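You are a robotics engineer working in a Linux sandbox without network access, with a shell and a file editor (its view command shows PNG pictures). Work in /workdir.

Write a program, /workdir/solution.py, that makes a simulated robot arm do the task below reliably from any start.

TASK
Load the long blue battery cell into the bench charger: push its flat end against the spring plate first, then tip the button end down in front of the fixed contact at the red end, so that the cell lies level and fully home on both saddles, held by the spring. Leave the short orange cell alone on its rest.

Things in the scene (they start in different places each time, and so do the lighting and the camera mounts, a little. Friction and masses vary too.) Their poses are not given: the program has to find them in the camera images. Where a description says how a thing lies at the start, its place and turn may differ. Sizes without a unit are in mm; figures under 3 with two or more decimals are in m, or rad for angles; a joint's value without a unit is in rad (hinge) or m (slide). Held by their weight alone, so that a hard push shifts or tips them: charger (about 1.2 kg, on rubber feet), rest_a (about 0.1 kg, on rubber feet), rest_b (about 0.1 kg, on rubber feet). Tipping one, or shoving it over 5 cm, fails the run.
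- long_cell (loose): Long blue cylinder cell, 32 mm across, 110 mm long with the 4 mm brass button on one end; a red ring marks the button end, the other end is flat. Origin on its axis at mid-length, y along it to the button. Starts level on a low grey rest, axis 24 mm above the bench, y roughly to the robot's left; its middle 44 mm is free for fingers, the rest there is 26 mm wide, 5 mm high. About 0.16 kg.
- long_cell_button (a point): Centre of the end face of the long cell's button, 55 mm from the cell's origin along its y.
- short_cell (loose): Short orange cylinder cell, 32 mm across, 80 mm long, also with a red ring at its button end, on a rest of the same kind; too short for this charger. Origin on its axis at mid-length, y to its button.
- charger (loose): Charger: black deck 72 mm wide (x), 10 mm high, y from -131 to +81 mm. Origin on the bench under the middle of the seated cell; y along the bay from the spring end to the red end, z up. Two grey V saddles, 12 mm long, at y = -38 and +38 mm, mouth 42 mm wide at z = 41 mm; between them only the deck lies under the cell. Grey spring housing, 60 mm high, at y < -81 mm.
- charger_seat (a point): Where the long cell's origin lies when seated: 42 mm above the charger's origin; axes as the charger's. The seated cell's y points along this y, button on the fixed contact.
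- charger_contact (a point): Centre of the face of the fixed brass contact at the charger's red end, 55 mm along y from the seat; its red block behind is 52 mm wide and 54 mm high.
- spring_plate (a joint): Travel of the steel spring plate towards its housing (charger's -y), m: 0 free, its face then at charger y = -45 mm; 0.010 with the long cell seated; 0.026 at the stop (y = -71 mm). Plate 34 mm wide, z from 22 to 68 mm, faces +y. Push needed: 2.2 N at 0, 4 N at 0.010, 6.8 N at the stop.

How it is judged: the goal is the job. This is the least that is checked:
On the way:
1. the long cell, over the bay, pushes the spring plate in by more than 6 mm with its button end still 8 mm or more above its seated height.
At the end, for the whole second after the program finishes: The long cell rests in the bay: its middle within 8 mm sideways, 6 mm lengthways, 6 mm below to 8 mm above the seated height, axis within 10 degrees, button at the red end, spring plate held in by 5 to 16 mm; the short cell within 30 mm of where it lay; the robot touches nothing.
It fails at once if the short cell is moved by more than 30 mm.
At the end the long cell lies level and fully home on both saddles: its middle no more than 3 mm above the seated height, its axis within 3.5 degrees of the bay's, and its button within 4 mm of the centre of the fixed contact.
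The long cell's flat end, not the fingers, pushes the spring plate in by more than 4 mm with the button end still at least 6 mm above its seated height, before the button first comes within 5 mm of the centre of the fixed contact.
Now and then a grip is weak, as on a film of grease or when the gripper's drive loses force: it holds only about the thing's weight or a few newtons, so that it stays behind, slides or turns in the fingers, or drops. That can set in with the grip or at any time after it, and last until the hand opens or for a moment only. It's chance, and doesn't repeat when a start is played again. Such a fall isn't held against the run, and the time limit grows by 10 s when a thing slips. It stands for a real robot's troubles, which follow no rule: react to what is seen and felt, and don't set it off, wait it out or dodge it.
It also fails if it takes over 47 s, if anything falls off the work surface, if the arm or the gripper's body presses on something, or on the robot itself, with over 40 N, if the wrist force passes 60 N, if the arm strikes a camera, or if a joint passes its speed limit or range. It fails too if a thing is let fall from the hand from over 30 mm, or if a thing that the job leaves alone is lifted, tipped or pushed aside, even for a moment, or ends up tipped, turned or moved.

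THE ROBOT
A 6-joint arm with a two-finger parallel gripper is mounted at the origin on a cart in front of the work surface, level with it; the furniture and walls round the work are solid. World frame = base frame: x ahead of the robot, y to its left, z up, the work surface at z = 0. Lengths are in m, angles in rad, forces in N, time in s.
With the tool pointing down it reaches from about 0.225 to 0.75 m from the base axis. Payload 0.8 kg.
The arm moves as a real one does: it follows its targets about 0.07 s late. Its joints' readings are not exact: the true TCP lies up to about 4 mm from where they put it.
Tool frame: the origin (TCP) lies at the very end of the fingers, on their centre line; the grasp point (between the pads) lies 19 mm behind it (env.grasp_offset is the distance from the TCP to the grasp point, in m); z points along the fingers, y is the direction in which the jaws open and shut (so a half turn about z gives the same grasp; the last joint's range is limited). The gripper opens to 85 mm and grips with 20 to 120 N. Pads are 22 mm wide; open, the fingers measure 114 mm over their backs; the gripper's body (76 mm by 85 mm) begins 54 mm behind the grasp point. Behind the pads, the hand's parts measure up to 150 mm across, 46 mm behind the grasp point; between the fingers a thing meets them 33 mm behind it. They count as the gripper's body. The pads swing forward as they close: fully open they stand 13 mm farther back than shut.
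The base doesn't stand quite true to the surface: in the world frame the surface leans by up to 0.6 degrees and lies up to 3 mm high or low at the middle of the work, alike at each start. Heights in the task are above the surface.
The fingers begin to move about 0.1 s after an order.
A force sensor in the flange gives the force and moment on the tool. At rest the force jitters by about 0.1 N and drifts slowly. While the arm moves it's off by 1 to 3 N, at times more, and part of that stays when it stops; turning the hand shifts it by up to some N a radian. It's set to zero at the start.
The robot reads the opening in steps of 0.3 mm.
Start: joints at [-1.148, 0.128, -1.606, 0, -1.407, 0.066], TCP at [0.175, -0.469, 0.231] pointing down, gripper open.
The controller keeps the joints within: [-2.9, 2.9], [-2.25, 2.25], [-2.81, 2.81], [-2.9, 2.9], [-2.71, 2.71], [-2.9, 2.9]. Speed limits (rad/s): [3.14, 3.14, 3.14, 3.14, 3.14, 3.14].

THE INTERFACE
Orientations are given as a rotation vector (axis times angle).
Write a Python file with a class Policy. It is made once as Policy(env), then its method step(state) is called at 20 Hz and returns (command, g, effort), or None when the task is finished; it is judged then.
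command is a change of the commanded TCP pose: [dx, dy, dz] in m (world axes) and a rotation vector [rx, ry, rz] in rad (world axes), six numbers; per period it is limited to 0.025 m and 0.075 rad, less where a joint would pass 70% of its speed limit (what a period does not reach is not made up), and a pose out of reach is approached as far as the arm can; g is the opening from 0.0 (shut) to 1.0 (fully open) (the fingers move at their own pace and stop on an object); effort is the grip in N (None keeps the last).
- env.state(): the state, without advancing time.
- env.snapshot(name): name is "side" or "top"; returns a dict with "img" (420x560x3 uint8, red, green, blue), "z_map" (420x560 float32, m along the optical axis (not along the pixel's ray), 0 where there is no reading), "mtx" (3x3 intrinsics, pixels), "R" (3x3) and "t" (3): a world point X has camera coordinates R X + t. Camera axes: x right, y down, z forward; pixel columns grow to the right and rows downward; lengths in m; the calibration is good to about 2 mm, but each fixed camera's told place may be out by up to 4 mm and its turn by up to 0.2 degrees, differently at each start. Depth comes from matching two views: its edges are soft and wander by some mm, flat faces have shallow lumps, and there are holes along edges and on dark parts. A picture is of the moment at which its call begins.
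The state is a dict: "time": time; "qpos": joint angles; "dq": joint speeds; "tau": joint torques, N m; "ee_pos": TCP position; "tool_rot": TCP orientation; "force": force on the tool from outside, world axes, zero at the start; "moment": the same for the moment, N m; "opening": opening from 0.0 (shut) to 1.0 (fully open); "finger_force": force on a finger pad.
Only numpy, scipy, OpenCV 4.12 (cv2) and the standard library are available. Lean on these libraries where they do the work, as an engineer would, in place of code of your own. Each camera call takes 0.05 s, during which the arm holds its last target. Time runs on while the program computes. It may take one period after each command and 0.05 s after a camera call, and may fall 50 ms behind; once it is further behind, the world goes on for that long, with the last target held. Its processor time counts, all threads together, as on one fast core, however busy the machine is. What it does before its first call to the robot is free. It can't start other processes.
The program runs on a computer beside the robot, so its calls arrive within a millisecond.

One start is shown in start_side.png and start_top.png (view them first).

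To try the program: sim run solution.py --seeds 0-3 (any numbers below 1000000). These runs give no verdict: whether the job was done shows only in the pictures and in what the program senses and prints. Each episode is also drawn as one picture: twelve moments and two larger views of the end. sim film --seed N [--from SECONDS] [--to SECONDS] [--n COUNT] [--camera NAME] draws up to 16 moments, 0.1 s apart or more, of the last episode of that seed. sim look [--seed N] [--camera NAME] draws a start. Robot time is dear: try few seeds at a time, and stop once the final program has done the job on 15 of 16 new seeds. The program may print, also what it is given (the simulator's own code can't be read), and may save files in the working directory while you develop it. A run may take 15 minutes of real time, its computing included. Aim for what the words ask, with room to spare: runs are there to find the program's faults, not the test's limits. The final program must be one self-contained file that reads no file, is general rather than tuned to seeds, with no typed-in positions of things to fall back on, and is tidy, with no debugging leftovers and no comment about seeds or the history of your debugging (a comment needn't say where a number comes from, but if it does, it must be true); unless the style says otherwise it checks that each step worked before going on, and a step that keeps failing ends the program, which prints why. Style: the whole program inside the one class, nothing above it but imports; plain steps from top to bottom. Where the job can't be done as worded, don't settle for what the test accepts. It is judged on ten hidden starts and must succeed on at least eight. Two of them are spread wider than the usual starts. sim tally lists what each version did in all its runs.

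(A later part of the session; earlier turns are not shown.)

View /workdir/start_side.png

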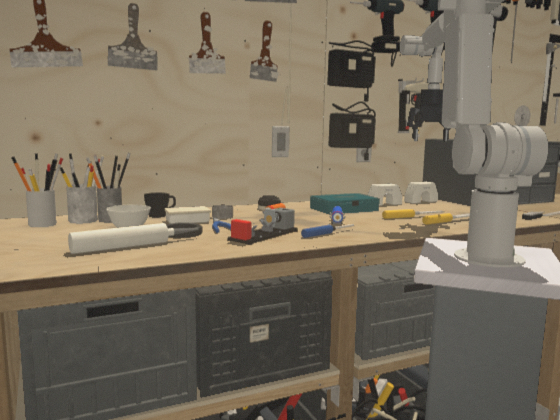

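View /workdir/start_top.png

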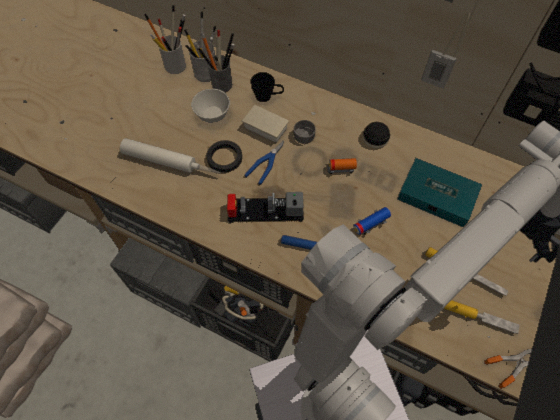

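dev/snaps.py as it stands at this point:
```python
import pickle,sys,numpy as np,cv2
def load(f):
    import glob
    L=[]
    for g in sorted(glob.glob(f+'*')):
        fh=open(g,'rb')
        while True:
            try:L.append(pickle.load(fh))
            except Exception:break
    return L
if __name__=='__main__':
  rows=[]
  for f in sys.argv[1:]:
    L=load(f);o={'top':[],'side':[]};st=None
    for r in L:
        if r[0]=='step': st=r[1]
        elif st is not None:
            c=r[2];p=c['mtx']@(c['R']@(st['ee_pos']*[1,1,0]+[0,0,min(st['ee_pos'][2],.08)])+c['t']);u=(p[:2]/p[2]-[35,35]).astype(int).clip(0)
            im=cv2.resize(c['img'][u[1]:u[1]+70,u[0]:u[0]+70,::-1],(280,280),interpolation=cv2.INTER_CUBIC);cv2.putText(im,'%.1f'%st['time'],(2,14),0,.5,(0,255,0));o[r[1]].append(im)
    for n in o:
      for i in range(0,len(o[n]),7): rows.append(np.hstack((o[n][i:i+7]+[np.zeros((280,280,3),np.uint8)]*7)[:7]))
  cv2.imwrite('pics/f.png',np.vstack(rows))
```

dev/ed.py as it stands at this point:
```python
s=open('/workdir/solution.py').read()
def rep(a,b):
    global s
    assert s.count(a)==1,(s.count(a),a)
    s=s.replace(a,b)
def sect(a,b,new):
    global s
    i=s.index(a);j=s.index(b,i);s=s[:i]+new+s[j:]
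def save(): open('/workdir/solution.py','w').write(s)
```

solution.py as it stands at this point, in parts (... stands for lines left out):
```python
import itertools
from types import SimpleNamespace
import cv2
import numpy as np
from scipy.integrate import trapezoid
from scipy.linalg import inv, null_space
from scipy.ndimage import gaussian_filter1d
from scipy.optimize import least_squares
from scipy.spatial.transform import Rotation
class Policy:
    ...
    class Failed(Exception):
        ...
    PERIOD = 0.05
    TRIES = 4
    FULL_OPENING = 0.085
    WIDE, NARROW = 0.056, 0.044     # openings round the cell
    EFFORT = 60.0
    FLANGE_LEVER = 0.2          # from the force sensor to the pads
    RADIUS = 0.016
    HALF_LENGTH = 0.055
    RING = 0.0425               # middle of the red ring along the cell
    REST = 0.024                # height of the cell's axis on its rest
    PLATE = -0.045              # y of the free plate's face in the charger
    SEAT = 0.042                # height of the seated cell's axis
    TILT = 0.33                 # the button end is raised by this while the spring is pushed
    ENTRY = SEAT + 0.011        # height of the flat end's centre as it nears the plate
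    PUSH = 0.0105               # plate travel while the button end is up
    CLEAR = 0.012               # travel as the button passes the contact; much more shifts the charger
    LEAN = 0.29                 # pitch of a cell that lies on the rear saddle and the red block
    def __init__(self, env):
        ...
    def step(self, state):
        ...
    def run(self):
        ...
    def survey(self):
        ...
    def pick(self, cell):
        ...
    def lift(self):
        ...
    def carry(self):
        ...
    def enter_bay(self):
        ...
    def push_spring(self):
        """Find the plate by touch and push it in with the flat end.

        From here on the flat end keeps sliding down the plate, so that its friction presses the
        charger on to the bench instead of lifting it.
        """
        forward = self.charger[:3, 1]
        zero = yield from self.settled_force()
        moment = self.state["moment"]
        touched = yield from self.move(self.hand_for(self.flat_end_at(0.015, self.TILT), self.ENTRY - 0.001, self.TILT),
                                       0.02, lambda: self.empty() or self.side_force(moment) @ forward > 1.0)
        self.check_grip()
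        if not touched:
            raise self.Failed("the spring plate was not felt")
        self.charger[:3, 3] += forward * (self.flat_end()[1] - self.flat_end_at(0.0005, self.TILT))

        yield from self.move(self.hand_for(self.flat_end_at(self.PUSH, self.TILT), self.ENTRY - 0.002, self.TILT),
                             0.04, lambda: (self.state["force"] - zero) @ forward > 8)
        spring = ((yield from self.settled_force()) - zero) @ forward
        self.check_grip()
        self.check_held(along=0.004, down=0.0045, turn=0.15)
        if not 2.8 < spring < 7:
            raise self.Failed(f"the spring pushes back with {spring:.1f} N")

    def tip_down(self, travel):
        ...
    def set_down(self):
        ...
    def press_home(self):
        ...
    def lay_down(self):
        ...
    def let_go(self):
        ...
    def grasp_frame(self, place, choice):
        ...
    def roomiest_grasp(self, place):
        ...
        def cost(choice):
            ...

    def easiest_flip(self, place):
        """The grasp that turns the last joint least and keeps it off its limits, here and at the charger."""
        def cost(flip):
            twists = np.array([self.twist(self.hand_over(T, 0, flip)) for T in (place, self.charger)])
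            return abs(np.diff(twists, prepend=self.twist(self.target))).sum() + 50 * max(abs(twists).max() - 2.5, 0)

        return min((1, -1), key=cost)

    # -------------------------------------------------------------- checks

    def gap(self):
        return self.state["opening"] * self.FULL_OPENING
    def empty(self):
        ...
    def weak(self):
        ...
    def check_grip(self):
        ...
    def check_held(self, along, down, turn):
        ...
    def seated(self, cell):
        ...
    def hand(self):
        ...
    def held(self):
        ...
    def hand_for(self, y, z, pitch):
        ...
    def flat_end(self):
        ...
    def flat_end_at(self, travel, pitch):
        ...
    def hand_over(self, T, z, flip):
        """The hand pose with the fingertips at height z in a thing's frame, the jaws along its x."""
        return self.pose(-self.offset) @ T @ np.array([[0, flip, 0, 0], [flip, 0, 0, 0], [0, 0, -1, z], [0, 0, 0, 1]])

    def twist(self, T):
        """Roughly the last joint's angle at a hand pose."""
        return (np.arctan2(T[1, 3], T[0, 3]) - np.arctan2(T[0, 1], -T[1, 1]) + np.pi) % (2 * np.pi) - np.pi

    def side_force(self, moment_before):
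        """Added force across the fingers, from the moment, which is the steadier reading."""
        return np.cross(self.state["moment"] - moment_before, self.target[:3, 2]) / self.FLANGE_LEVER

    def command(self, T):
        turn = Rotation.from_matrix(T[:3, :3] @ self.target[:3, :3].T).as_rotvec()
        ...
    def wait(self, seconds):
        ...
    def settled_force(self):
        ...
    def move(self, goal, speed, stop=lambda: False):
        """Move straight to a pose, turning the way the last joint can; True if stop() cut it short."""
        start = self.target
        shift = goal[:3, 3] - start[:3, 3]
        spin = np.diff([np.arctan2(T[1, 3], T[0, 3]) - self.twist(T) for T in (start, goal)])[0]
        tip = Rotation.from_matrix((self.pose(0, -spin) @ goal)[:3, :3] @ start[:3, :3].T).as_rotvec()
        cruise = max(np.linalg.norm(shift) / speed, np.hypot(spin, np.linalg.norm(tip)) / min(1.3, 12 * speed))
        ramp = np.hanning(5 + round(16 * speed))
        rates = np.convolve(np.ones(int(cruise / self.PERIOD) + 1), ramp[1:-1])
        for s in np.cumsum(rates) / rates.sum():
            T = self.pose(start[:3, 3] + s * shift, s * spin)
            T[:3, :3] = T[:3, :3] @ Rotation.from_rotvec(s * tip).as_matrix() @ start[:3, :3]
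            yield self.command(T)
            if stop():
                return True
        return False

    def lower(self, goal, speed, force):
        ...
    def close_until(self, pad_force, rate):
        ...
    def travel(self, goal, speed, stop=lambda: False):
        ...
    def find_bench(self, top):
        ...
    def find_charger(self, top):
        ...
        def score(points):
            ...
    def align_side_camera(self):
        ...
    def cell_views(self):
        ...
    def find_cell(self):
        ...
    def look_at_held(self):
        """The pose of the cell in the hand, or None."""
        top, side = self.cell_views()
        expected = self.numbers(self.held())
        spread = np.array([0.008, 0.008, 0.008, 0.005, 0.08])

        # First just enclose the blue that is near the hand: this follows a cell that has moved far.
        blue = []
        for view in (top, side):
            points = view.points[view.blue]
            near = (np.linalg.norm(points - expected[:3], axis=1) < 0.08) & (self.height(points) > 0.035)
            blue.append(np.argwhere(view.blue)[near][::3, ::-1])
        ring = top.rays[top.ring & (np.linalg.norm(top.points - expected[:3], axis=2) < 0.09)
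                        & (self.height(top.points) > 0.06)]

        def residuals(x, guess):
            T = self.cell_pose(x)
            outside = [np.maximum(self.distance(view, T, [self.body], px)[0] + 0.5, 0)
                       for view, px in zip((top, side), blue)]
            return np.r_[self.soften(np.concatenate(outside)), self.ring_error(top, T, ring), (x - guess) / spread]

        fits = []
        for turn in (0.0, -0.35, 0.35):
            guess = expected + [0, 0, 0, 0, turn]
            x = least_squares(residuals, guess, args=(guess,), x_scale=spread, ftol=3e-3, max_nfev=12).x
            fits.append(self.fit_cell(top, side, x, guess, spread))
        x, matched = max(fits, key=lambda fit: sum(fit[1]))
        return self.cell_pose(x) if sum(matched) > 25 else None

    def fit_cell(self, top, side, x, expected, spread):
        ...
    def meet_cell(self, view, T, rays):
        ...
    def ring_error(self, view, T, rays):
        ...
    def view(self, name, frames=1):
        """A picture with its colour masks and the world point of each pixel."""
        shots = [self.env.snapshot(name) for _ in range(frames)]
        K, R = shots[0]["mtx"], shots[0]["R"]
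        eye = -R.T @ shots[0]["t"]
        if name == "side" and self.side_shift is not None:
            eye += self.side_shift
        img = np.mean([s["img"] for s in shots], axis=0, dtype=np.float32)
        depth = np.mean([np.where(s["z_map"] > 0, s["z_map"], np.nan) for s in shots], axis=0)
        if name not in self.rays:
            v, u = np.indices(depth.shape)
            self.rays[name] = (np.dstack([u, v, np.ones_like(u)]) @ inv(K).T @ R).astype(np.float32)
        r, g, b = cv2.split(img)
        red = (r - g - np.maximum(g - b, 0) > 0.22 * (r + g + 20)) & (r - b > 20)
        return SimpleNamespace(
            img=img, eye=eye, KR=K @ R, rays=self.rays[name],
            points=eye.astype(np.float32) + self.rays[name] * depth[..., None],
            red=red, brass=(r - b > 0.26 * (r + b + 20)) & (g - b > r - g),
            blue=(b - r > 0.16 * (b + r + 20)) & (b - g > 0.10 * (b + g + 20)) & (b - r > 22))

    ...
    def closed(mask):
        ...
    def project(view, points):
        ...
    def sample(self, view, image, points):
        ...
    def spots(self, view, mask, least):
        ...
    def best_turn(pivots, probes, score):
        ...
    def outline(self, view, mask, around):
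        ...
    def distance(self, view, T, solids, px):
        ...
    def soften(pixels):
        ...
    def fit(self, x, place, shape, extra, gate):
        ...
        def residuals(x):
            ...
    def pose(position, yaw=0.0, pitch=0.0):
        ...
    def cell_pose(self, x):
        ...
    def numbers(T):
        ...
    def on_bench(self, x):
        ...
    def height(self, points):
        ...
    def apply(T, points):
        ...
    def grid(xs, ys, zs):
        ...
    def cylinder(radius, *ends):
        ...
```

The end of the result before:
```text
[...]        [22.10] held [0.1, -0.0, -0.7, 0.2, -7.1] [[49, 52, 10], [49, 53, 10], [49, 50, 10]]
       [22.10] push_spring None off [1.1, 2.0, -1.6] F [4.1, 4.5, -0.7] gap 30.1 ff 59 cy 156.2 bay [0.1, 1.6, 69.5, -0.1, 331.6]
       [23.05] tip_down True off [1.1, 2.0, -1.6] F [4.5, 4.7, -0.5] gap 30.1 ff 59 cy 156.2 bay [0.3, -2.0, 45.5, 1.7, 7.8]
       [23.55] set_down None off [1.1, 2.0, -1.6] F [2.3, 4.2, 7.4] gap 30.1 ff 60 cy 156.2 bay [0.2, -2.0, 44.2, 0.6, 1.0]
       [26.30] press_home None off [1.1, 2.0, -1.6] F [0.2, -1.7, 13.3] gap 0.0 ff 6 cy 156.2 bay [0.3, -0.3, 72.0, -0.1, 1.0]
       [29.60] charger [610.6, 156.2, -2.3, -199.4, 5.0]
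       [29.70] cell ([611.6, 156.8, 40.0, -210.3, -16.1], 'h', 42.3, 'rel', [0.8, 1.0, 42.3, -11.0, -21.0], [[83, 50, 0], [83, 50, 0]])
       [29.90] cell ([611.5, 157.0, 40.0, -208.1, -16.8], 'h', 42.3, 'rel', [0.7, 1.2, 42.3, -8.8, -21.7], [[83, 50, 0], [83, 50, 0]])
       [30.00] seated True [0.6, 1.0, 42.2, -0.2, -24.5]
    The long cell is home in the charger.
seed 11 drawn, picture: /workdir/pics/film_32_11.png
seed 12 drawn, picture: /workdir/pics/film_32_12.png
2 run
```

```bash
cd /workdir; python3 - <<'E'
import sys;sys.path.insert(0,'dev');sys.path.insert(0,'.')
from snaps import *
from solution import Policy
import glob
class Env:
    def snapshot(s,n): return s.c
rows=[]
for f in sorted(glob.glob('data/r*.pkl')):
    L=load(f);st=None
    for r in L:
        if r[0]=='step':st=r[1]
        elif st is not None and r[1]=='side' and .3<st['opening']<.4 and st['ee_pos'][2]>.07 and st['ee_pos'][0]>.4 and st['ee_pos'][1]>-.1:
            e=Env();e.c=r[2];p=Policy(e);v=p.view('side');u=(p.project(v,st['ee_pos']+[0,0,.02])-[24,20]).astype(int)
            sl=np.s_[u[1]:u[1]+40,u[0]:u[0]+48];im=v.img[sl][...,::-1].astype(np.uint8);m=np.dstack([v.blue[sl],v.brass[sl],v.red[sl]]).astype(np.uint8)*255
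            key=tuple(np.round(v.eye,4))
            if key not in [k for k,_ in rows]:
                rows.append((key,cv2.resize(np.hstack([im,m]),None,fx=5,fy=5,interpolation=0)))
                b=v.img[sl].reshape(-1,3);print(f,b[np.argsort(b[:,0]-b[:,2])[[10,40,80]]].tolist())
            break
ims=[i for _,i in rows];ims+=[ims[0]*0]*(-len(ims)%3)
cv2.imwrite('pics/f.png',np.vstack([np.hstack(ims[i:i+3]) for i in range(0,len(ims),3)]))
E
```

View /workdir/pics/f.png

```text
data/r16497_1120.pkl [[54.0, 93.0, 169.0], [32.0, 68.0, 121.0], [29.0, 58.0, 105.0]]
data/r16497_1121.pkl [[30.0, 57.0, 100.0], [42.0, 63.0, 102.0], [46.0, 80.0, 75.0]]
data/r16497_1123.pkl [[30.0, 69.0, 131.0], [39.0, 69.0, 121.0], [31.0, 57.0, 99.0]]
data/r17140_1327.pkl [[62.0, 78.0, 130.0], [29.0, 53.0, 92.0], [37.0, 58.0, 94.0]]
data/r17531_1478.pkl [[90.0, 105.0, 148.0], [112.0, 121.0, 149.0], [50.0, 56.0, 81.0]]
data/r17531_1481.pkl [[37.0, 62.0, 110.0], [28.0, 53.0, 92.0], [29.0, 51.0, 88.0]]
data/r17796_1565.pkl [[54.0, 69.0, 133.0], [26.0, 50.0, 92.0], [55.0, 59.0, 116.0]]
data/r18453_1691.pkl [[88.0, 106.0, 167.0], [61.0, 76.0, 115.0], [53.0, 66.0, 103.0]]
data/r19150_1877.pkl [[67.0, 79.0, 114.0], [64.0, 77.0, 109.0], [67.0, 77.0, 111.0]]
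data/r19152_1874.pkl [[60.0, 79.0, 135.0], [59.0, 73.0, 116.0], [59.0, 72.0, 106.0]]
data/r19488_1984.pkl [[78.0, 84.0, 122.0], [58.0, 61.0, 79.0], [64.0, 64.0, 79.0]]
data/r19673_2008.pkl [[33.0, 68.0, 125.0], [50.0, 77.0, 130.0], [44.0, 69.0, 120.0]]
data/r19674_2007.pkl [[79.0, 99.0, 164.0], [58.0, 74.0, 115.0], [62.0, 76.0, 115.0]]
```

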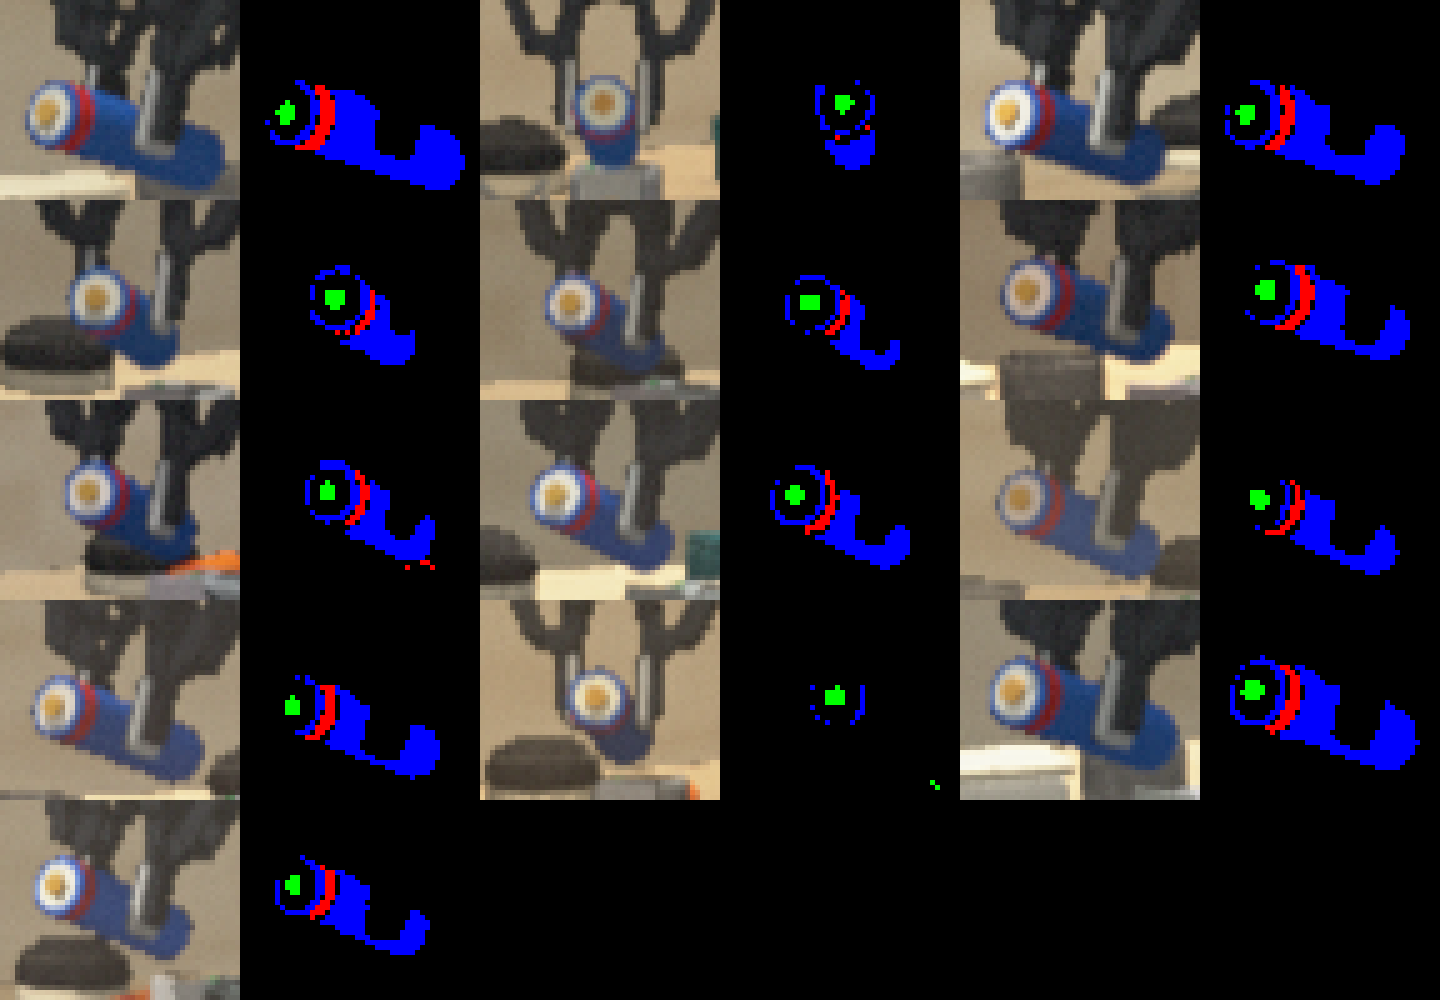

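```bash
cd /workdir/dev; python3 - <<'E'
from ed import *
rep('''        depth = np.mean([np.where''','''        img -= np.percentile(img[::4, ::4], 0.5, axis=(0, 1)).astype(np.float32)    # removes glare
        depth = np.mean([np.where''')
rep('''blue=(b - r > 0.16 * (b + r + 20)) & (b - g > 0.10 * (b + g + 20)) & (b - r > 22))''','''blue=(b - r > 0.15 * (b + r + 20)) & (b - g > 0.10 * (b + g + 20)) & (b - r > 18))''')
sect('        def cost(flip):','        return min((1, -1)','''        def cost(flip):
            poses = [self.target] + [self.hand_over(T, 0, flip) for T in (place, self.charger)]
            return (abs(np.diff([self.heading(T) for T in poses])).sum()
                    + 50 * max(max(abs(self.twist(T)) for T in poses[1:]) - 2.5, 0))

''')
rep('"""The grasp that turns the last joint least and keeps it off its limits, here and at the charger."""','"""The grasp that turns the hand least and keeps the last joint off its limits, here and at the charger."""')
rep('''    def side_force(''','''    def heading(self, T):
        """The hand's turn about the vertical, counted the way the last joint can follow."""
        return np.arctan2(T[1, 3], T[0, 3]) - self.twist(T)

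    def side_force(''')
rep('spin = np.diff([np.arctan2(T[1, 3], T[0, 3]) - self.twist(T) for T in (start, goal)])[0]','spin = self.heading(goal) - self.heading(start)')
save()
E
cd ..; cat > dev/t6.py <<'E'
import sys;sys.path.insert(0,'dev');sys.path.insert(0,'.')
from snaps import *
from solution import Policy
import glob
np.set_printoptions(suppress=True,linewidth=200,precision=1)
class Env:
    def snapshot(s,n): return s.c[n]
class P(Policy):
    def fit_cell(s,*a):
        x,m=super().fit_cell(*a); s.m.append(m); return x,m
rows=[];seen=set()
for f in sorted(glob.glob('data/r*.pkl'))[::-1]:
    L=load(f)
    if len(L)<100 or L[2][1]!='side': continue
    key=tuple(L[0][2]['t'].round(4))
    if key in seen: continue
    e=Env();p=P(e);e.c={'top':L[0][2],'side':L[2][2]};p.m=[]
    top=p.view('top');p.find_bench(top);p.find_charger(top);c=p.find_cell();k=0
    o=[f[5:],np.percentile(L[2][2]['img'][::4,::4],.5,axis=(0,1)),p.numbers(p.charger)[[0,1,3]]*1e3,p.m]
    for r in L[4:]:
        if r[0]=='step':p.state=r[1]
        else:
            e.c[r[1]]=r[2]
            if r[1]=='side' and p.state is not None and .3<p.state['opening']<.4 and not k:
                k=1;seen.add(key);p.m=[];H=p.hand();sg=np.sign(H[1,0]);p.grip=np.array([[0,sg,0,0],[sg,0,0,0],[0,0,-1,-.0187],[0,0,0,1]]);p.offset[2]=p.charger[2,3]
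                s=p.look_at_held();o+=[p.numbers(np.linalg.inv(p.held())@s)*1e3,p.m[0]]
                ims=[]
                for v in p.cell_views():
                    u=(p.project(v,s[:3,3])-[28,20]).astype(int);sl=np.s_[u[1]:u[1]+40,u[0]:u[0]+56]
                    ims+=[np.clip(v.img[sl][...,::-1]*1.3,0,255).astype(np.uint8),np.dstack([v.blue[sl],v.brass[sl],v.red[sl]]).astype(np.uint8)*255]
                rows.append(cv2.resize(np.hstack(ims),None,fx=4,fy=4,interpolation=0))
                t=dict(e.c['top']);t['img']=t['img']*0+120;e.c['top']=t;p.m=[];q=p.look_at_held();o+=['no top:',q if q is None else p.numbers(np.linalg.inv(s)@q)*1e3,sum(p.m[0])]
    if k: print(*o)
ims=rows+[rows[0]*0]*(len(rows)%2)
cv2.imwrite('pics/f.png',np.vstack([np.hstack(ims[i:i+2]) for i in range(0,len(ims),2)]))
E
OMP_NUM_THREADS=1 python3 dev/t6.py
```

View /workdir/pics/f.png

```text
r19674_2007.pkl [34. 33. 31.] [ 520.5  -61.4 -283.5] [[84, 43, 7]] [-1.3  3.6  0.9  0.6  8.8] [50, 44, 7] no top: [ 3.  -5.3  0.7  0.2 -3.8] 57
r19673_2008.pkl [28. 28. 27.] [ 609.5  156.1 -192.5] [[77, 30, 7]] [ 0.7  2.1 -0.4  1.1  9.6] [51, 61, 11] no top: [ 1.9 -2.7  0.3 -0.2  0.5] 72
r19488_1984.pkl [44.  39.5 35. ] [513.4 -48.4 172. ] [[67, 25, 9]] [-4.2 -5.2 -5.4  0.4 -8.8] [26, 19, 10] no top: [-1.3  2.3 -0.8  0.4 -5.1] 31
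r19152_1874.pkl [47.  43.5 39. ] [ 607.8   13.7 -252.9] [[80, 40, 8]] [ 6.7  2.5 -1.5 -0.3 -1.1] [50, 54, 9] no top: [-0.5 -1.2 -0.1  1.1  8. ] 64
r19150_1877.pkl [47.5 43.  36. ] [ 576.8   54.1 -211.3] [[64, 15, 7]] [ 2.9  3.  -3.1  0.8 -6.4] [46, 48, 11] no top: [ 2.5 -3.5  0.5  0.1 12. ] 59
r18719_1732.pkl [25.5 25.5 23.5] [ 588.2  111.5 -131.1] [[79, 36, 8]] [ 0.9  2.8 -3.9  1.4  1.1] [47, 49, 11] no top: [ 3.7 -4.1  0.8 -0.4  0.3] 60
r18453_1691.pkl [32. 32. 29.] [ 467.4  -27.3 -160.7] [[59, 22, 0]] [-0.6  1.  -4.5  1.  24. ] [38, 43, 9] no top: [  1.9  -3.2   1.1  -0.1 -26.6] 52
r18453_1690.pkl [24. 24. 24.] [543.3 -28.8 -72.7] [[72, 43, 0]] [-0.7  1.2 -1.   0.1  9.6] [37, 37, 8] no top: [-0.  -2.8 -0.1  0.1  1.9] 47
r17796_1563.pkl [29. 29. 27.] [496.9 -48.1 266.6] [[57, 26, 8]] [ -2.7   0.7  -4.2   0.7 -15.8] [30, 29, 11] no top: [-0.  -2.1  0.3  0.3 -0.6] 40
r17531_1479.pkl [28.5 29.  26. ] [485.4   7.7  50.7] [[74, 9, 0]] [ -2.3   1.3  -5.3   1.1 -15.3] [34, 36, 10] no top: [ 1.  -4.5  0.6  0.   0.9] 46
r17531_1478.pkl [38. 35. 30.] [550.4 -33.8  -8.8] [[69, 30, 9]] [-4.4 -0.8 -1.1  0.9  5.9] [28, 33, 10] no top: [-0.3 -2.9  0.1 -0.2 -0.4] 46
r17140_1326.pkl [28. 29. 28.] [ 544.8  110.9 -244.7] [[78, 32, 0]] [ 3.4  1.3 -4.7  0.2 -5. ] [47, 56, 9] no top: [ 0.7 -1.7  0.1  0.5  4.7] 66
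r17140_1319.pkl [28.  29.  27.5] [ 616.1  131.  -290.3] [[67, 33, 9]] [ 2.2  2.5 -4.7  0.3  7.2] [48, 63, 7] no top: [ 2.  -2.6  0.2  0.4  6.4] 72
```

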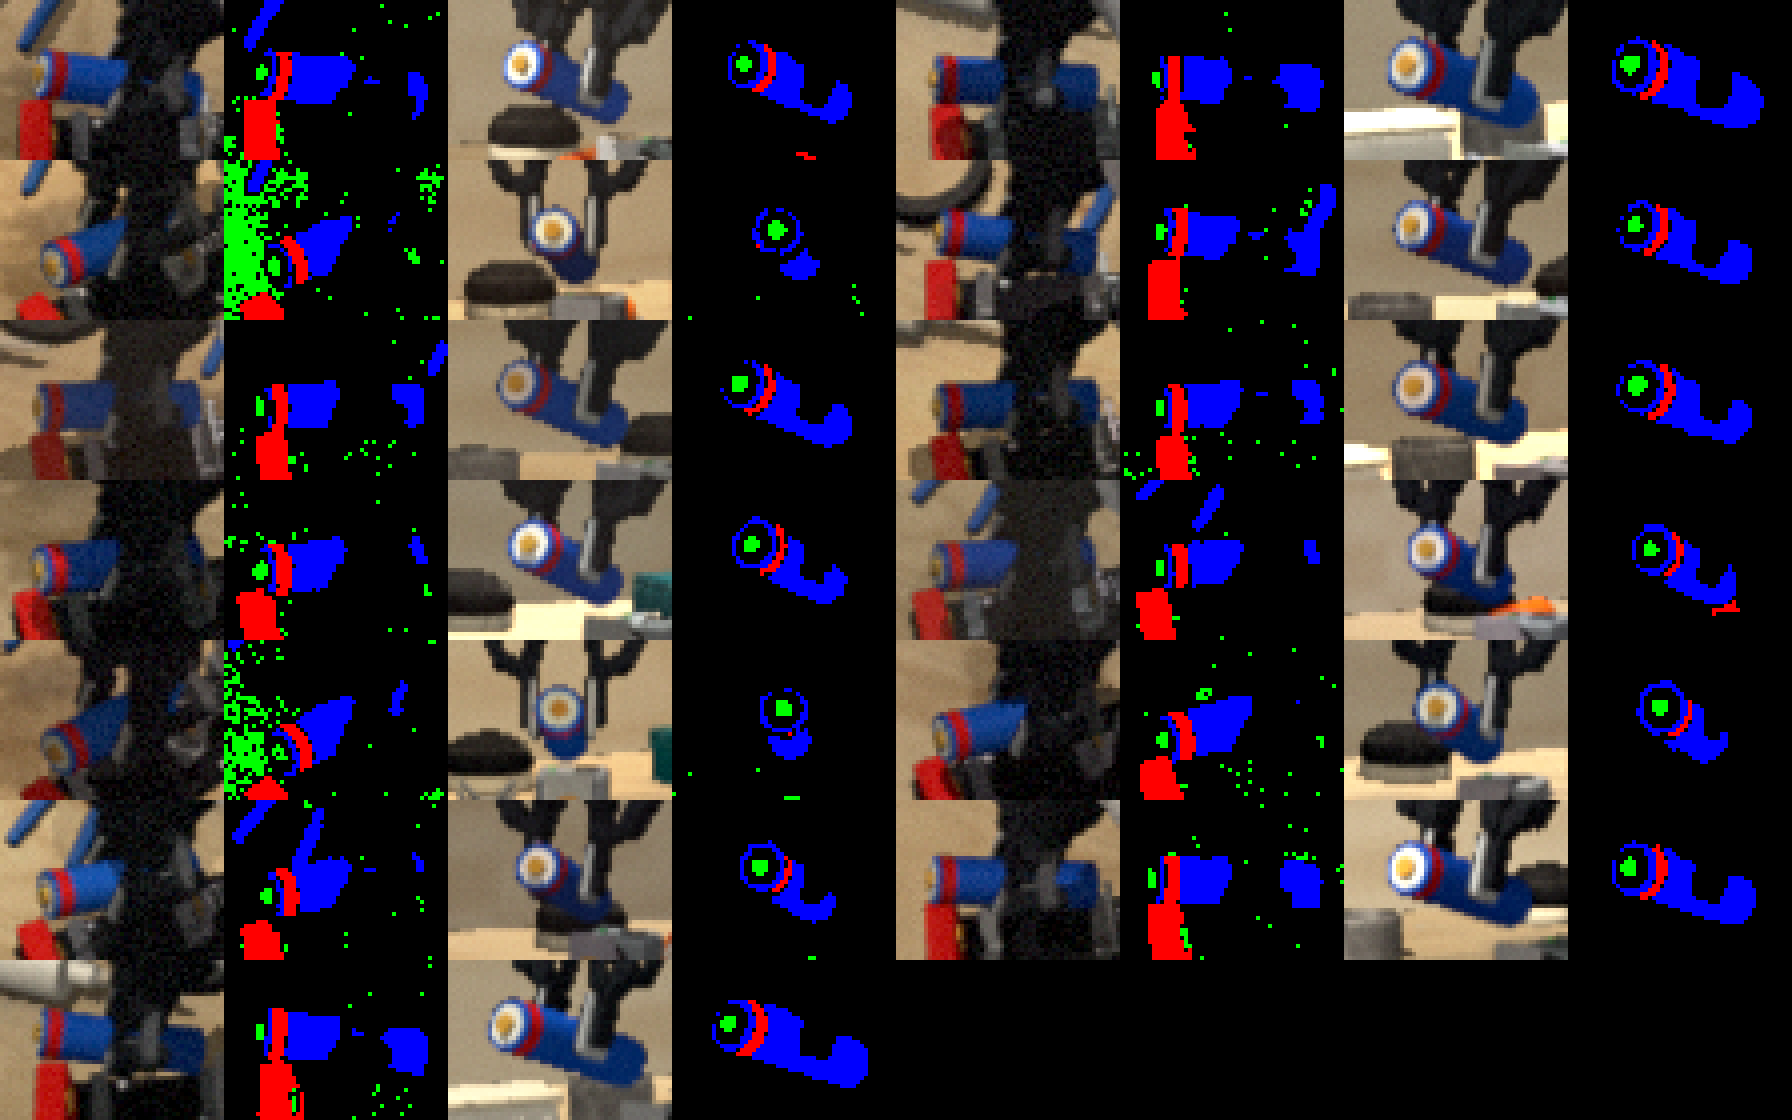

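```bash
cd /workdir/dev; python3 - <<'E'
from ed import *
rep('sum(matched) > 25 else','sum(matched) > 18 else')
rep('along=0.004, down=0.0045','along=0.0045, down=0.0045')
save()
E
cd ..; sed -n 1,560p solution.py; awk 'length>118{print FILENAME": "FNR}' solution.py
```

```text
import itertools
from types import SimpleNamespace

import cv2
import numpy as np
from scipy.integrate import trapezoid
from scipy.linalg import inv, null_space
from scipy.ndimage import gaussian_filter1d
from scipy.optimize import least_squares
from scipy.spatial.transform import Rotation


class Policy:
    """Loads the long cell into the charger, flat end against the spring first.

    The steps are generators that yield one command per period. Poses are 4x4 matrices. Things are
    placed as the top camera sees them; self.offset leads from the arm's own readings to that frame.
    """

    class Failed(Exception):
        """A step did not work."""

    PERIOD = 0.05
    TRIES = 4
    FULL_OPENING = 0.085
    WIDE, NARROW = 0.056, 0.044     # openings round the cell
    EFFORT = 60.0
    FLANGE_LEVER = 0.2          # from the force sensor to the pads

    RADIUS = 0.016
    HALF_LENGTH = 0.055
    RING = 0.0425               # middle of the red ring along the cell
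    REST = 0.024                # height of the cell's axis on its rest

    PLATE = -0.045              # y of the free plate's face in the charger
    SEAT = 0.042                # height of the seated cell's axis
    TILT = 0.33                 # the button end is raised by this while the spring is pushed
    ENTRY = SEAT + 0.011        # height of the flat end's centre as it nears the plate
    PUSH = 0.0105               # plate travel while the button end is up
    CLEAR = 0.012               # travel as the button passes the contact; much more shifts the charger
    LEAN = 0.29                 # pitch of a cell that lies on the rear saddle and the red block

    def __init__(self, env):
        self.env = env
        self.deck = self.grid((-36, 36), (-131, 81), (4, 10))
        self.housing = self.grid((-25.5, 25.5), (-126, -81), (10, 60))
        self.block = self.grid((-26, 26), (58, 78), (10, 54))
        self.body = self.cylinder(self.RADIUS, -0.055, 0.051)
        self.open_ended_body = self.cylinder(self.RADIUS, -0.055, 0.080)
        self.button = self.cylinder(0.005, 0.051, 0.055)
        self.rays = {}
        self.bench = self.charger = self.side_shift = self.obstacles = None
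        self.blocked = []       # grasps for which the fingers found no room
        self.offset = np.zeros(3)
        self.flip = None        # which of the two equal grasps is used, 1 or -1
        self.grip = None        # the cell's pose in the tool frame
        self.airborne = False   # whether only the hand holds the cell up
        self.state = self.target = self.home = None
        self.opening = self.FULL_OPENING
        self.job = self.run()

    def step(self, state):
        self.state = state
        try:
            return next(self.job, None)
        except self.Failed as why:
            print(f"Stopped: {why}.")
            return None

    # ------------------------------------------------------------- the job

    def run(self):
        self.target = self.home = self.hand()
        cell = yield from self.survey()
        for _ in range(self.TRIES):
            try:
                yield from self.pick(cell)
                yield from self.lift()
                yield from self.carry()
                yield from self.enter_bay()
                for travel in (self.CLEAR, self.CLEAR + 0.0025, self.CLEAR - 0.001):
                    yield from self.push_spring()
                    if (yield from self.tip_down(travel)):
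                        break
                else:
                    raise self.Failed("the button end does not pass the contact")
                yield from self.set_down()
                yield from self.press_home()
                problem = None
            except self.Failed as why:
                problem = why
                print(f"{self.state['time']:.1f} s: {problem}.")
                yield from self.lay_down()
            yield from self.let_go()
            cell = yield from self.survey()
            if self.seated(cell):
                print("The long cell is home in the charger.")
                return
            if problem is None:
                problem = "the cell is not seated"
                print(f"{self.state['time']:.1f} s: {problem}.")
        raise self.Failed(f"{problem}, after {self.TRIES} tries")

    def survey(self):
        """Find the charger and the cell at rest, moving the arm aside if it hides them."""
        outward = self.home[:3, 3] * [1, 1, 0] / np.hypot(*self.home[:2, 3])
        for swing, stretch in ((0.0, 0.0), (-0.35, 0.13), (-0.5, -0.15), (-0.35, 0.13)):
            if self.grip is not None or swing:
                yield from self.travel(self.pose(0, swing) @ self.pose(stretch * outward) @ self.home, 0.48)
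            top = self.view("top", 2)
            if self.bench is None:
                self.find_bench(top)
            if not self.find_charger(top):
                problem = "the charger cannot be found"
                continue
            cell = self.find_cell()
            problem = "the long cell cannot be found"
            if cell is not None:
                yield from self.wait(0.1)
                again = self.find_cell()
                if again is not None and np.linalg.norm(again[:3, 3] - cell[:3, 3]) < 0.003:
                    self.obstacles = top.points[abs(self.height(top.points) - 0.057) < 0.05]
                    return again
                problem = "the long cell does not lie still"
        raise self.Failed(problem)

    def pick(self, cell):
        """Take the cell near its middle, the jaws across it."""
        x = self.numbers(cell)
        if abs(x[4]) < 0.07:
            x[4] = 0.0
        if self.grip is None:
            # Until the hand has been seen, take the bench to lie at the arm's z = 0.
            self.offset[2] = x[2] - self.height(x[:3])
        pitch = np.clip(x[4], -0.4, 0.4)
        place = self.pose(x[:3], x[3], pitch)
        self.opening, along, _ = choice = self.roomiest_grasp(place)
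        place, depth = self.grasp_frame(place, choice)
        self.flip = self.easiest_flip(place)
        grasp = self.hand_over(place, -depth, self.flip)
        self.grip = inv(self.pose(self.offset) @ grasp) @ place @ self.pose([0, -along, 0], 0.0, x[4] - pitch)
        yield from self.travel(grasp @ self.pose([0, 0, -max(0.05, 0.085 - grasp[2, 3])]), 0.45)

        zero = self.state["force"]
        for goal, speed in ((grasp @ self.pose([0, 0, -0.04]), 0.1), (grasp, 0.04)):
            if (yield from self.move(goal, speed, lambda: self.state["force"][2] - zero[2] > 5)):
                yield self.command(self.hand() @ self.pose([0, 0, -0.003]))
                break
        yield from self.wait(0.15)
        short = inv(self.hand()) @ grasp
        if np.linalg.norm(short[:3, 3]) > 0.009:
            self.blocked.append(choice)
            raise self.Failed("the fingers cannot get down beside the cell")
        self.grip[2, 3] += short[2, 3]

        # If one pad touches first, centre the hand instead of shoving the cell.
        moment = self.state["moment"]
        yield from self.close_until(0.2, 0.001)
        slack = self.gap() / 2 - self.RADIUS
        if slack > 0.0007:
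            self.opening = self.gap() + 0.001
            jaws = self.target[:3, 1]
            shift = jaws * slack * np.sign(self.side_force(moment) @ jaws)
            self.offset -= shift
            yield from self.move(self.pose(shift) @ self.target, 0.05)
        yield from self.close_until(10, 0.002)
        self.opening = 0.0
        yield from self.wait(0.3)
        if not 0.027 < self.gap() < 0.036:
            raise self.Failed("the fingers did not close on the cell")
        self.check_grip()

    def lift(self):
        """Raise the cell; if the grip weakens, put it straight back."""
        start = self.target
        rise = max(0.105 - self.height(self.held()[:3, 3]), 0.03)
        if (yield from self.move(self.pose([0, 0, rise]) @ start, 0.15, self.weak)):
            if not self.empty():
                yield from self.lower(start, 0.04, 4)
            raise self.Failed("the grip gave way while lifting")
        self.airborne = True

    def carry(self):
        """Bring the cell over the bay, tilted, and see where it really is."""
        yield from self.travel(self.hand_for(-0.040, 0.095, self.TILT), 0.3, self.empty)
        self.check_grip()
        self.offset += self.check_held(along=0.012, down=0.007, turn=0.08)

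    def enter_bay(self):
        """Lower the flat end in front of the spring plate."""
        y = self.flat_end_at(-0.008, self.TILT)
        yield from self.move(self.hand_for(y, 0.080, self.TILT), 0.1, self.empty)
        zero = self.state["force"]
        blocked = yield from self.move(self.hand_for(y, self.ENTRY, self.TILT), 0.05,
                                       lambda: self.empty() or self.state["force"][2] - zero[2] > 6)
        self.check_grip()
        if blocked:
            raise self.Failed("the cell met something on its way into the bay")

    def push_spring(self):
        """Find the plate by touch and push it in with the flat end.

        From here on the flat end keeps sliding down the plate, so that its friction presses the
        charger on to the bench instead of lifting it.
        """
        forward = self.charger[:3, 1]
        zero = yield from self.settled_force()
        moment = self.state["moment"]
        touched = yield from self.move(self.hand_for(self.flat_end_at(0.015, self.TILT), self.ENTRY - 0.001, self.TILT),
                                       0.02, lambda: self.empty() or self.side_force(moment) @ forward > 1.0)
        self.check_grip()
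        if not touched:
            raise self.Failed("the spring plate was not felt")
        self.charger[:3, 3] += forward * (self.flat_end()[1] - self.flat_end_at(0.0005, self.TILT))

        yield from self.move(self.hand_for(self.flat_end_at(self.PUSH, self.TILT), self.ENTRY - 0.002, self.TILT),
                             0.04, lambda: (self.state["force"] - zero) @ forward > 8)
        spring = ((yield from self.settled_force()) - zero) @ forward
        self.check_grip()
        self.check_held(along=0.0045, down=0.0045, turn=0.15)
        if not 2.8 < spring < 7:
            raise self.Failed(f"the spring pushes back with {spring:.1f} N")

    def tip_down(self, travel):
        """Tip the button end down, holding the spring in. If it catches, back out and return False."""
        zero = self.state["force"]
        blocked = yield from self.move(self.hand_for(self.flat_end_at(travel, 0.0), self.SEAT + 0.0025, 0.0), 0.035,
                                       lambda: self.empty() or self.state["force"][2] - zero[2] > 7)
        if self.empty():
            raise self.Failed("the cell slipped out of the fingers")
        if not blocked or self.numbers(inv(self.charger) @ self.held())[4] < 0.04:
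            return True
        print(f"{self.state['time']:.1f} s: the button end caught on the contact.")
        for back in (travel, -0.005):
            yield from self.move(self.hand_for(self.flat_end_at(back, self.TILT), self.ENTRY, self.TILT), 0.06)
        return False

    def set_down(self):
        """Lower the level cell on to the saddles."""
        yield from self.lower(self.pose([0, 0, -0.009]) @ self.target, 0.015, 4)
        self.airborne = False

    def press_home(self):
        """Let go, then press on the cell's middle with shut fingertips to settle it on both saddles."""
        back = self.SEAT + self.RADIUS
        self.opening = self.NARROW
        yield from self.wait(0.3)
        yield from self.move(self.hand_over(self.charger, back + 0.020, self.flip), 0.15)
        self.opening = 0.0
        yield from self.wait(0.3)
        yield from self.lower(self.hand_over(self.charger, back - 0.014, self.flip), 0.025, 6)
        yield from self.wait(0.15)

    def lay_down(self):
        """Lay a badly held cell on the rear saddle and the red block, to take it afresh."""
        if not self.airborne or self.empty():
            return
        yield from self.wait(0.2)
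        seen = self.look_at_held()
        if seen is not None:
            self.grip = inv(self.pose(self.offset) @ self.hand()) @ seen
        _, y_now, z = self.flat_end()
        y = self.flat_end_at(-0.002, self.LEAN)
        for point in ((y_now, max(z, self.ENTRY)), (y, max(z, self.ENTRY)), (y, self.ENTRY)):
            yield from self.move(self.hand_for(*point, self.LEAN), 0.07, self.empty)
        if not self.empty():
            yield from self.lower(self.hand_for(y, self.SEAT - 0.008, self.LEAN), 0.02, 3)

    def let_go(self):
        """Open the hand and rise clear."""
        self.airborne = False
        if not self.empty():
            self.opening = max(self.opening, self.NARROW)
            yield from self.wait(0.35)
        if self.target[2, 3] < 0.09:
            yield from self.move(self.target @ self.pose([0, 0, self.target[2, 3] - 0.1]), 0.2)
        self.opening = self.FULL_OPENING

    # ---------------------------------------------------- choosing a grasp

    def grasp_frame(self, place, choice):
        """A grasp's frame on the cell's axis, and how far past the axis the fingertips go."""
        _, along, roll = choice
        T = place @ self.pose([0, along, 0])
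        T[:3, :3] = T[:3, :3] @ Rotation.from_euler("y", roll).as_matrix()
        return T, min(self.env.grasp_offset, self.height(T[:3, 3]) + 0.001 - 0.018 * abs(roll))

    def roomiest_grasp(self, place):
        """The (opening, shift along the cell, roll about it) with the least in the fingers' way."""
        if self.grip is None:    # the rest leaves the middle free
            return self.WIDE, 0.0, 0.0
        points = self.obstacles[np.linalg.norm(self.obstacles - place[:3, 3], axis=1) < 0.14]
        x, y, z = self.apply(inv(place), points).T
        points = points[(np.hypot(x, z) > self.RADIUS + 0.007) | (abs(y) > self.HALF_LENGTH + 0.007)]

        def cost(choice):
            opening, along, roll = choice
            T, depth = self.grasp_frame(place, choice)
            x, y, z = self.apply(inv(T), points).T
            behind = z + depth
            thickness = np.interp(behind, (0, 0.037, 0.065), (0.012, 0.019, 0.048))
            half_width = np.interp(behind, (0.037, 0.05), (0.014, 0.023))
            in_way = (behind > 0) & (abs(x) < opening / 2 + thickness) & (abs(y) < half_width)
            unusual = 5 * abs(along) + 4 * (self.WIDE - opening) + abs(roll)
            return choice in self.blocked, behind[in_way].sum() + unusual

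        return min(itertools.product((self.WIDE, self.NARROW), (0.0, -0.006, 0.006, -0.012, 0.012), (0.0, -0.2, 0.2)),
                   key=cost)

    def easiest_flip(self, place):
        """The grasp that turns the hand least and keeps the last joint off its limits, here and at the charger."""
        def cost(flip):
            poses = [self.target] + [self.hand_over(T, 0, flip) for T in (place, self.charger)]
            return (abs(np.diff([self.heading(T) for T in poses])).sum()
                    + 50 * max(max(abs(self.twist(T)) for T in poses[1:]) - 2.5, 0))

        return min((1, -1), key=cost)

    # -------------------------------------------------------------- checks

    def gap(self):
        return self.state["opening"] * self.FULL_OPENING

    def empty(self):
        return self.gap() < 0.022

    def weak(self):
        return self.empty() or self.state["finger_force"] < self.EFFORT / 3

    def check_grip(self):
        if self.empty():
            raise self.Failed("the cell slipped out of the fingers")
        if self.weak():
            raise self.Failed("the grip has gone weak")

    def check_held(self, along, down, turn):
        """Check by eye that the cell has not moved in the hand; return its ring's small displacement."""
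        expected, seen = self.held(), self.look_at_held()
        if seen is None:
            raise self.Failed("the cell cannot be seen in the hand")
        ring = np.array([0, self.RING, 0])
        shift = self.apply(seen, ring) - self.apply(expected, ring)
        moved = abs(shift @ expected[:3, :3])
        if moved[1] > along or moved[2] > down or abs(self.numbers(inv(expected) @ seen)[4]) > turn:
            raise self.Failed("the cell has slid or turned in the fingers")
        return shift

    def seated(self, cell):
        """Whether the cell lies level and home, judged in a fresh look along the bay."""
        x = self.numbers(inv(self.charger) @ cell)
        if np.linalg.norm(x[:3] - [0, 0, self.SEAT]) > 0.008 or abs(x[3]) > 0.1:
            return False
        guess = self.numbers(cell)
        guess[3] = self.numbers(self.charger)[3]
        x, _ = self.fit_cell(*self.cell_views(), guess, guess, (0.01, 0.01, 0.01, 0.002, 0.07))
        x = self.numbers(inv(self.charger) @ self.cell_pose(x))
        return abs(x[0]) < 0.004 and abs(x[1]) < 0.004 and abs(x[2] - self.SEAT) < 0.0028 and abs(x[4]) < 0.055

    # -------------------------------------------------------------- motion

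    def hand(self):
        T = self.pose(self.state["ee_pos"])
        T[:3, :3] = Rotation.from_rotvec(self.state["tool_rot"]).as_matrix()
        return T

    def held(self):
        """Where the cell in the hand should be."""
        return self.pose(self.offset) @ self.hand() @ self.grip

    def hand_for(self, y, z, pitch):
        """The hand pose that puts the centre of the cell's flat end at (0, y, z) in the charger."""
        cell = self.charger @ self.pose([0, y, z], 0.0, pitch) @ self.pose([0, self.HALF_LENGTH, 0])
        return self.pose(-self.offset) @ cell @ inv(self.grip)

    def flat_end(self):
        """Where the centre of the held cell's flat end should be, in the charger."""
        return self.apply(inv(self.charger) @ self.held(), np.array([0, -self.HALF_LENGTH, 0]))

    def flat_end_at(self, travel, pitch):
        """The y of the flat end's centre when its upper rim holds the plate in by travel."""
        return self.PLATE - travel + self.RADIUS * np.sin(pitch)

    def hand_over(self, T, z, flip):
        """The hand pose with the fingertips at height z in a thing's frame, the jaws along its x."""
        return self.pose(-self.offset) @ T @ np.array([[0, flip, 0, 0], [flip, 0, 0, 0], [0, 0, -1, z], [0, 0, 0, 1]])

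    def twist(self, T):
        """Roughly the last joint's angle at a hand pose."""
        return (np.arctan2(T[1, 3], T[0, 3]) - np.arctan2(T[0, 1], -T[1, 1]) + np.pi) % (2 * np.pi) - np.pi

    def heading(self, T):
        """The hand's turn about the vertical, counted the way the last joint can follow."""
        return np.arctan2(T[1, 3], T[0, 3]) - self.twist(T)

    def side_force(self, moment_before):
        """Added force across the fingers, from the moment, which is the steadier reading."""
        return np.cross(self.state["moment"] - moment_before, self.target[:3, 2]) / self.FLANGE_LEVER

    def command(self, T):
        turn = Rotation.from_matrix(T[:3, :3] @ self.target[:3, :3].T).as_rotvec()
        change = np.r_[T[:3, 3] - self.target[:3, 3], turn]
        self.target = T
        return change, self.opening / self.FULL_OPENING, self.EFFORT

    def wait(self, seconds):
        for _ in range(round(seconds / self.PERIOD)):
            yield self.command(self.target)

    def settled_force(self):
        yield from self.wait(0.1)
        readings = []
        for _ in range(3):
            yield from self.wait(self.PERIOD)
            readings.append(self.state["force"])
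        return np.mean(readings, axis=0)

    def move(self, goal, speed, stop=lambda: False):
        """Move straight to a pose, turning the way the last joint can; True if stop() cut it short."""
        start = self.target
        shift = goal[:3, 3] - start[:3, 3]
        spin = self.heading(goal) - self.heading(start)
        tip = Rotation.from_matrix((self.pose(0, -spin) @ goal)[:3, :3] @ start[:3, :3].T).as_rotvec()
        cruise = max(np.linalg.norm(shift) / speed, np.hypot(spin, np.linalg.norm(tip)) / min(1.3, 12 * speed))
        ramp = np.hanning(5 + round(16 * speed))
        rates = np.convolve(np.ones(int(cruise / self.PERIOD) + 1), ramp[1:-1])
        for s in np.cumsum(rates) / rates.sum():
            T = self.pose(start[:3, 3] + s * shift, s * spin)
            T[:3, :3] = T[:3, :3] @ Rotation.from_rotvec(s * tip).as_matrix() @ start[:3, :3]
            yield self.command(T)
            if stop():
                return True
        return False

    def lower(self, goal, speed, force):
        """Move down towards a pose until the support pushes back with the given force."""
        zero = yield from self.settled_force()
        return (yield from self.move(goal, speed, lambda: self.state["force"][2] - zero[2] > force))

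    def close_until(self, pad_force, rate):
        """Close by rate per period until the pads feel the given force or have passed the cell's size."""
        while self.state["finger_force"] < pad_force and self.opening > 0.024:
            self.opening -= rate
            yield from self.wait(self.PERIOD)

    def travel(self, goal, speed, stop=lambda: False):
        """A long move through free space, making up what the controller's limits held back."""
        for _ in range(2):
            stopped = yield from self.move(goal, speed, stop)
            yield from self.wait(0.2)
            miss = inv(self.hand()) @ self.target
            if np.linalg.norm(miss[:3, 3]) < 0.003 and Rotation.from_matrix(miss[:3, :3]).magnitude() < 0.015:
                return
            self.target = self.hand()
            if stopped:
                return

    # ------------------------------------------------------ finding things

    def find_bench(self, top):
        """Fit the bench's plane: z = a x + b y + c."""
        points = top.points[::3, ::3].reshape(-1, 3).astype(float)
        points = points[(abs(points[:, 2]) < 0.02) & (points[:, 0] > 0.2) & (np.hypot(*points[:, :2].T) < 0.8)]
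        for _ in range(5):
            self.bench = np.linalg.lstsq(np.c_[points[:, :2], np.ones(len(points))], points[:, 2], rcond=None)[0]
            off = self.height(points)
            points = points[abs(off) < 2.2 * off.std()]

    def find_charger(self, top):
        """Find a red block with the deck and the housing beside it. True once the charger is known."""
        warmth = top.img[..., 0] - top.img[..., 2]
        not_wood = warmth < 0.3 * np.median(warmth[abs(self.height(top.points)) < 0.005])
        block_top = np.array([0, 0.068, 0.054])
        probes = np.r_[self.grid((-28, -20, 20, 28), (-15, 0, 15), (10,)),
                       self.grid((-18, -6, 6, 18), (-90, -104, -118), (60,))] - block_top

        def score(points):
            off = np.nan_to_num(self.sample(top, top.points, points)[..., 2] - points[..., 2], nan=0.012)
            return self.sample(top, not_wood, points) * np.exp(-(off / 0.015) ** 2)

        blocks = [p - [0, 0, self.height(p) - block_top[2]] for p in self.spots(top, top.red, 45)]
        quality, block, yaw = self.best_turn(blocks, probes, score)
        if quality > 0.35:
            shape = [(top, self.closed(not_wood | top.red), [self.deck, self.housing, self.block]),
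                     (top, top.red, [self.block])]
            x = np.r_[self.apply(self.pose(block, yaw), -block_top)[:2], yaw]
            for gate in (5, 2.5, 1.2):
                x, matched = self.fit(x, self.on_bench, shape, lambda x, T: [], gate)
            if matched[0] > 100:
                self.charger = self.on_bench(x)
        if self.charger is not None and self.side_shift is None:
            self.align_side_camera()
        return self.side_shift is not None

    def align_side_camera(self):
        """Shift the side camera across its line of sight until it agrees about the red block."""
        side = self.view("side", 2)
        across = null_space([self.apply(self.charger, self.block.mean(0)) - side.eye])
        x = np.zeros(2)
        for gate in (10, 4, 1.5):
            x, matched = self.fit(x, lambda x: self.pose(across @ x) @ self.charger,
                                  [(side, side.red, [self.block])], lambda x, T: x / 0.02, gate)
        if matched[0] > 25:
            self.side_shift = -across @ x

    def cell_views(self):
        """Both cameras' pictures, with masks of the cell's red ring and of the whole cell."""
        views = self.view("top"), self.view("side")
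        for view in views:
            body = cv2.morphologyEx(view.blue.astype(np.uint8), cv2.MORPH_OPEN, np.ones((3, 3)))
            view.ring = view.red & (cv2.dilate(body, cv2.getStructuringElement(cv2.MORPH_ELLIPSE, (9, 9))) > 0)
            view.cell = self.closed(view.blue | view.ring)
        return views

    def find_cell(self):
        """The pose of the lying cell, from a red ring with a blue body behind it, or None."""
        top, side = self.cell_views()
        probes = self.grid((-12, -6, 0, 6, 12), range(-85, -10, 10), (0,))
        rings = [p + 0.01 * (p - top.eye) / np.linalg.norm(p - top.eye) for p in self.spots(top, top.ring, 10)]
        quality, ring, yaw = self.best_turn(rings, probes, lambda points: self.sample(top, top.blue, points))
        if quality < 0.7:
            return None

        # Depth along the cell's back gives its height and pitch roughly.
        back = self.apply(self.pose(ring, yaw), self.grid((-5, 0, 5), range(-82, -9, 3), (0,)))
        back = self.sample(top, top.points, back)[self.sample(top, top.blue, back)]
        back = back[abs(self.height(back) - 0.06) < 0.05]
        if len(back) < 35:
            return None
        back = back + 0.012 * (ring - top.eye) / np.linalg.norm(ring - top.eye)
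        axis, middle = cv2.fitLine(back.astype(np.float32), cv2.DIST_L1, 0, 1e-4, 1e-3).reshape(2, 3).astype(float)
        axis *= np.sign(axis @ (ring - middle))
        middle += axis * (axis @ (ring - middle) - self.RING)
        guesses = [np.r_[middle, np.arctan2(-axis[0], axis[1]), np.arcsin(axis[2])],
                   np.r_[middle, yaw, 0.0]]
        spread = (0.01, 0.01, 0.004, 0.2, 0.07)
        if self.grip is None:    # not yet touched, so level on its rest
            middle += (middle - top.eye) / (middle - top.eye)[2] * (self.REST - self.height(middle))
            guesses, spread = [np.r_[middle, yaw, 0.0]], (0.01, 0.01, 0.0003, 0.2, 0.003)
        fits = [self.fit_cell(top, side, x, x, spread) for x in guesses]
        x, matched = max(fits, key=lambda fit: sum(fit[1]))
        return self.cell_pose(x) if matched[0] > 30 else None

    def look_at_held(self):
        """The pose of the cell in the hand, or None."""
        top, side = self.cell_views()
        expected = self.numbers(self.held())
        spread = np.array([0.008, 0.008, 0.008, 0.005, 0.08])

        # First just enclose the blue that is near the hand: this follows a cell that has moved far.
        blue = []
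        for view in (top, side):
            points = view.points[view.blue]
            near = (np.linalg.norm(points - expected[:3], axis=1) < 0.08) & (self.height(points) > 0.035)
            blue.append(np.argwhere(view.blue)[near][::3, ::-1])
        ring = top.rays[top.ring & (np.linalg.norm(top.points - expected[:3], axis=2) < 0.09)
                        & (self.height(top.points) > 0.06)]

        def residuals(x, guess):
            T = self.cell_pose(x)
            outside = [np.maximum(self.distance(view, T, [self.body], px)[0] + 0.5, 0)
solution.py: 209
```

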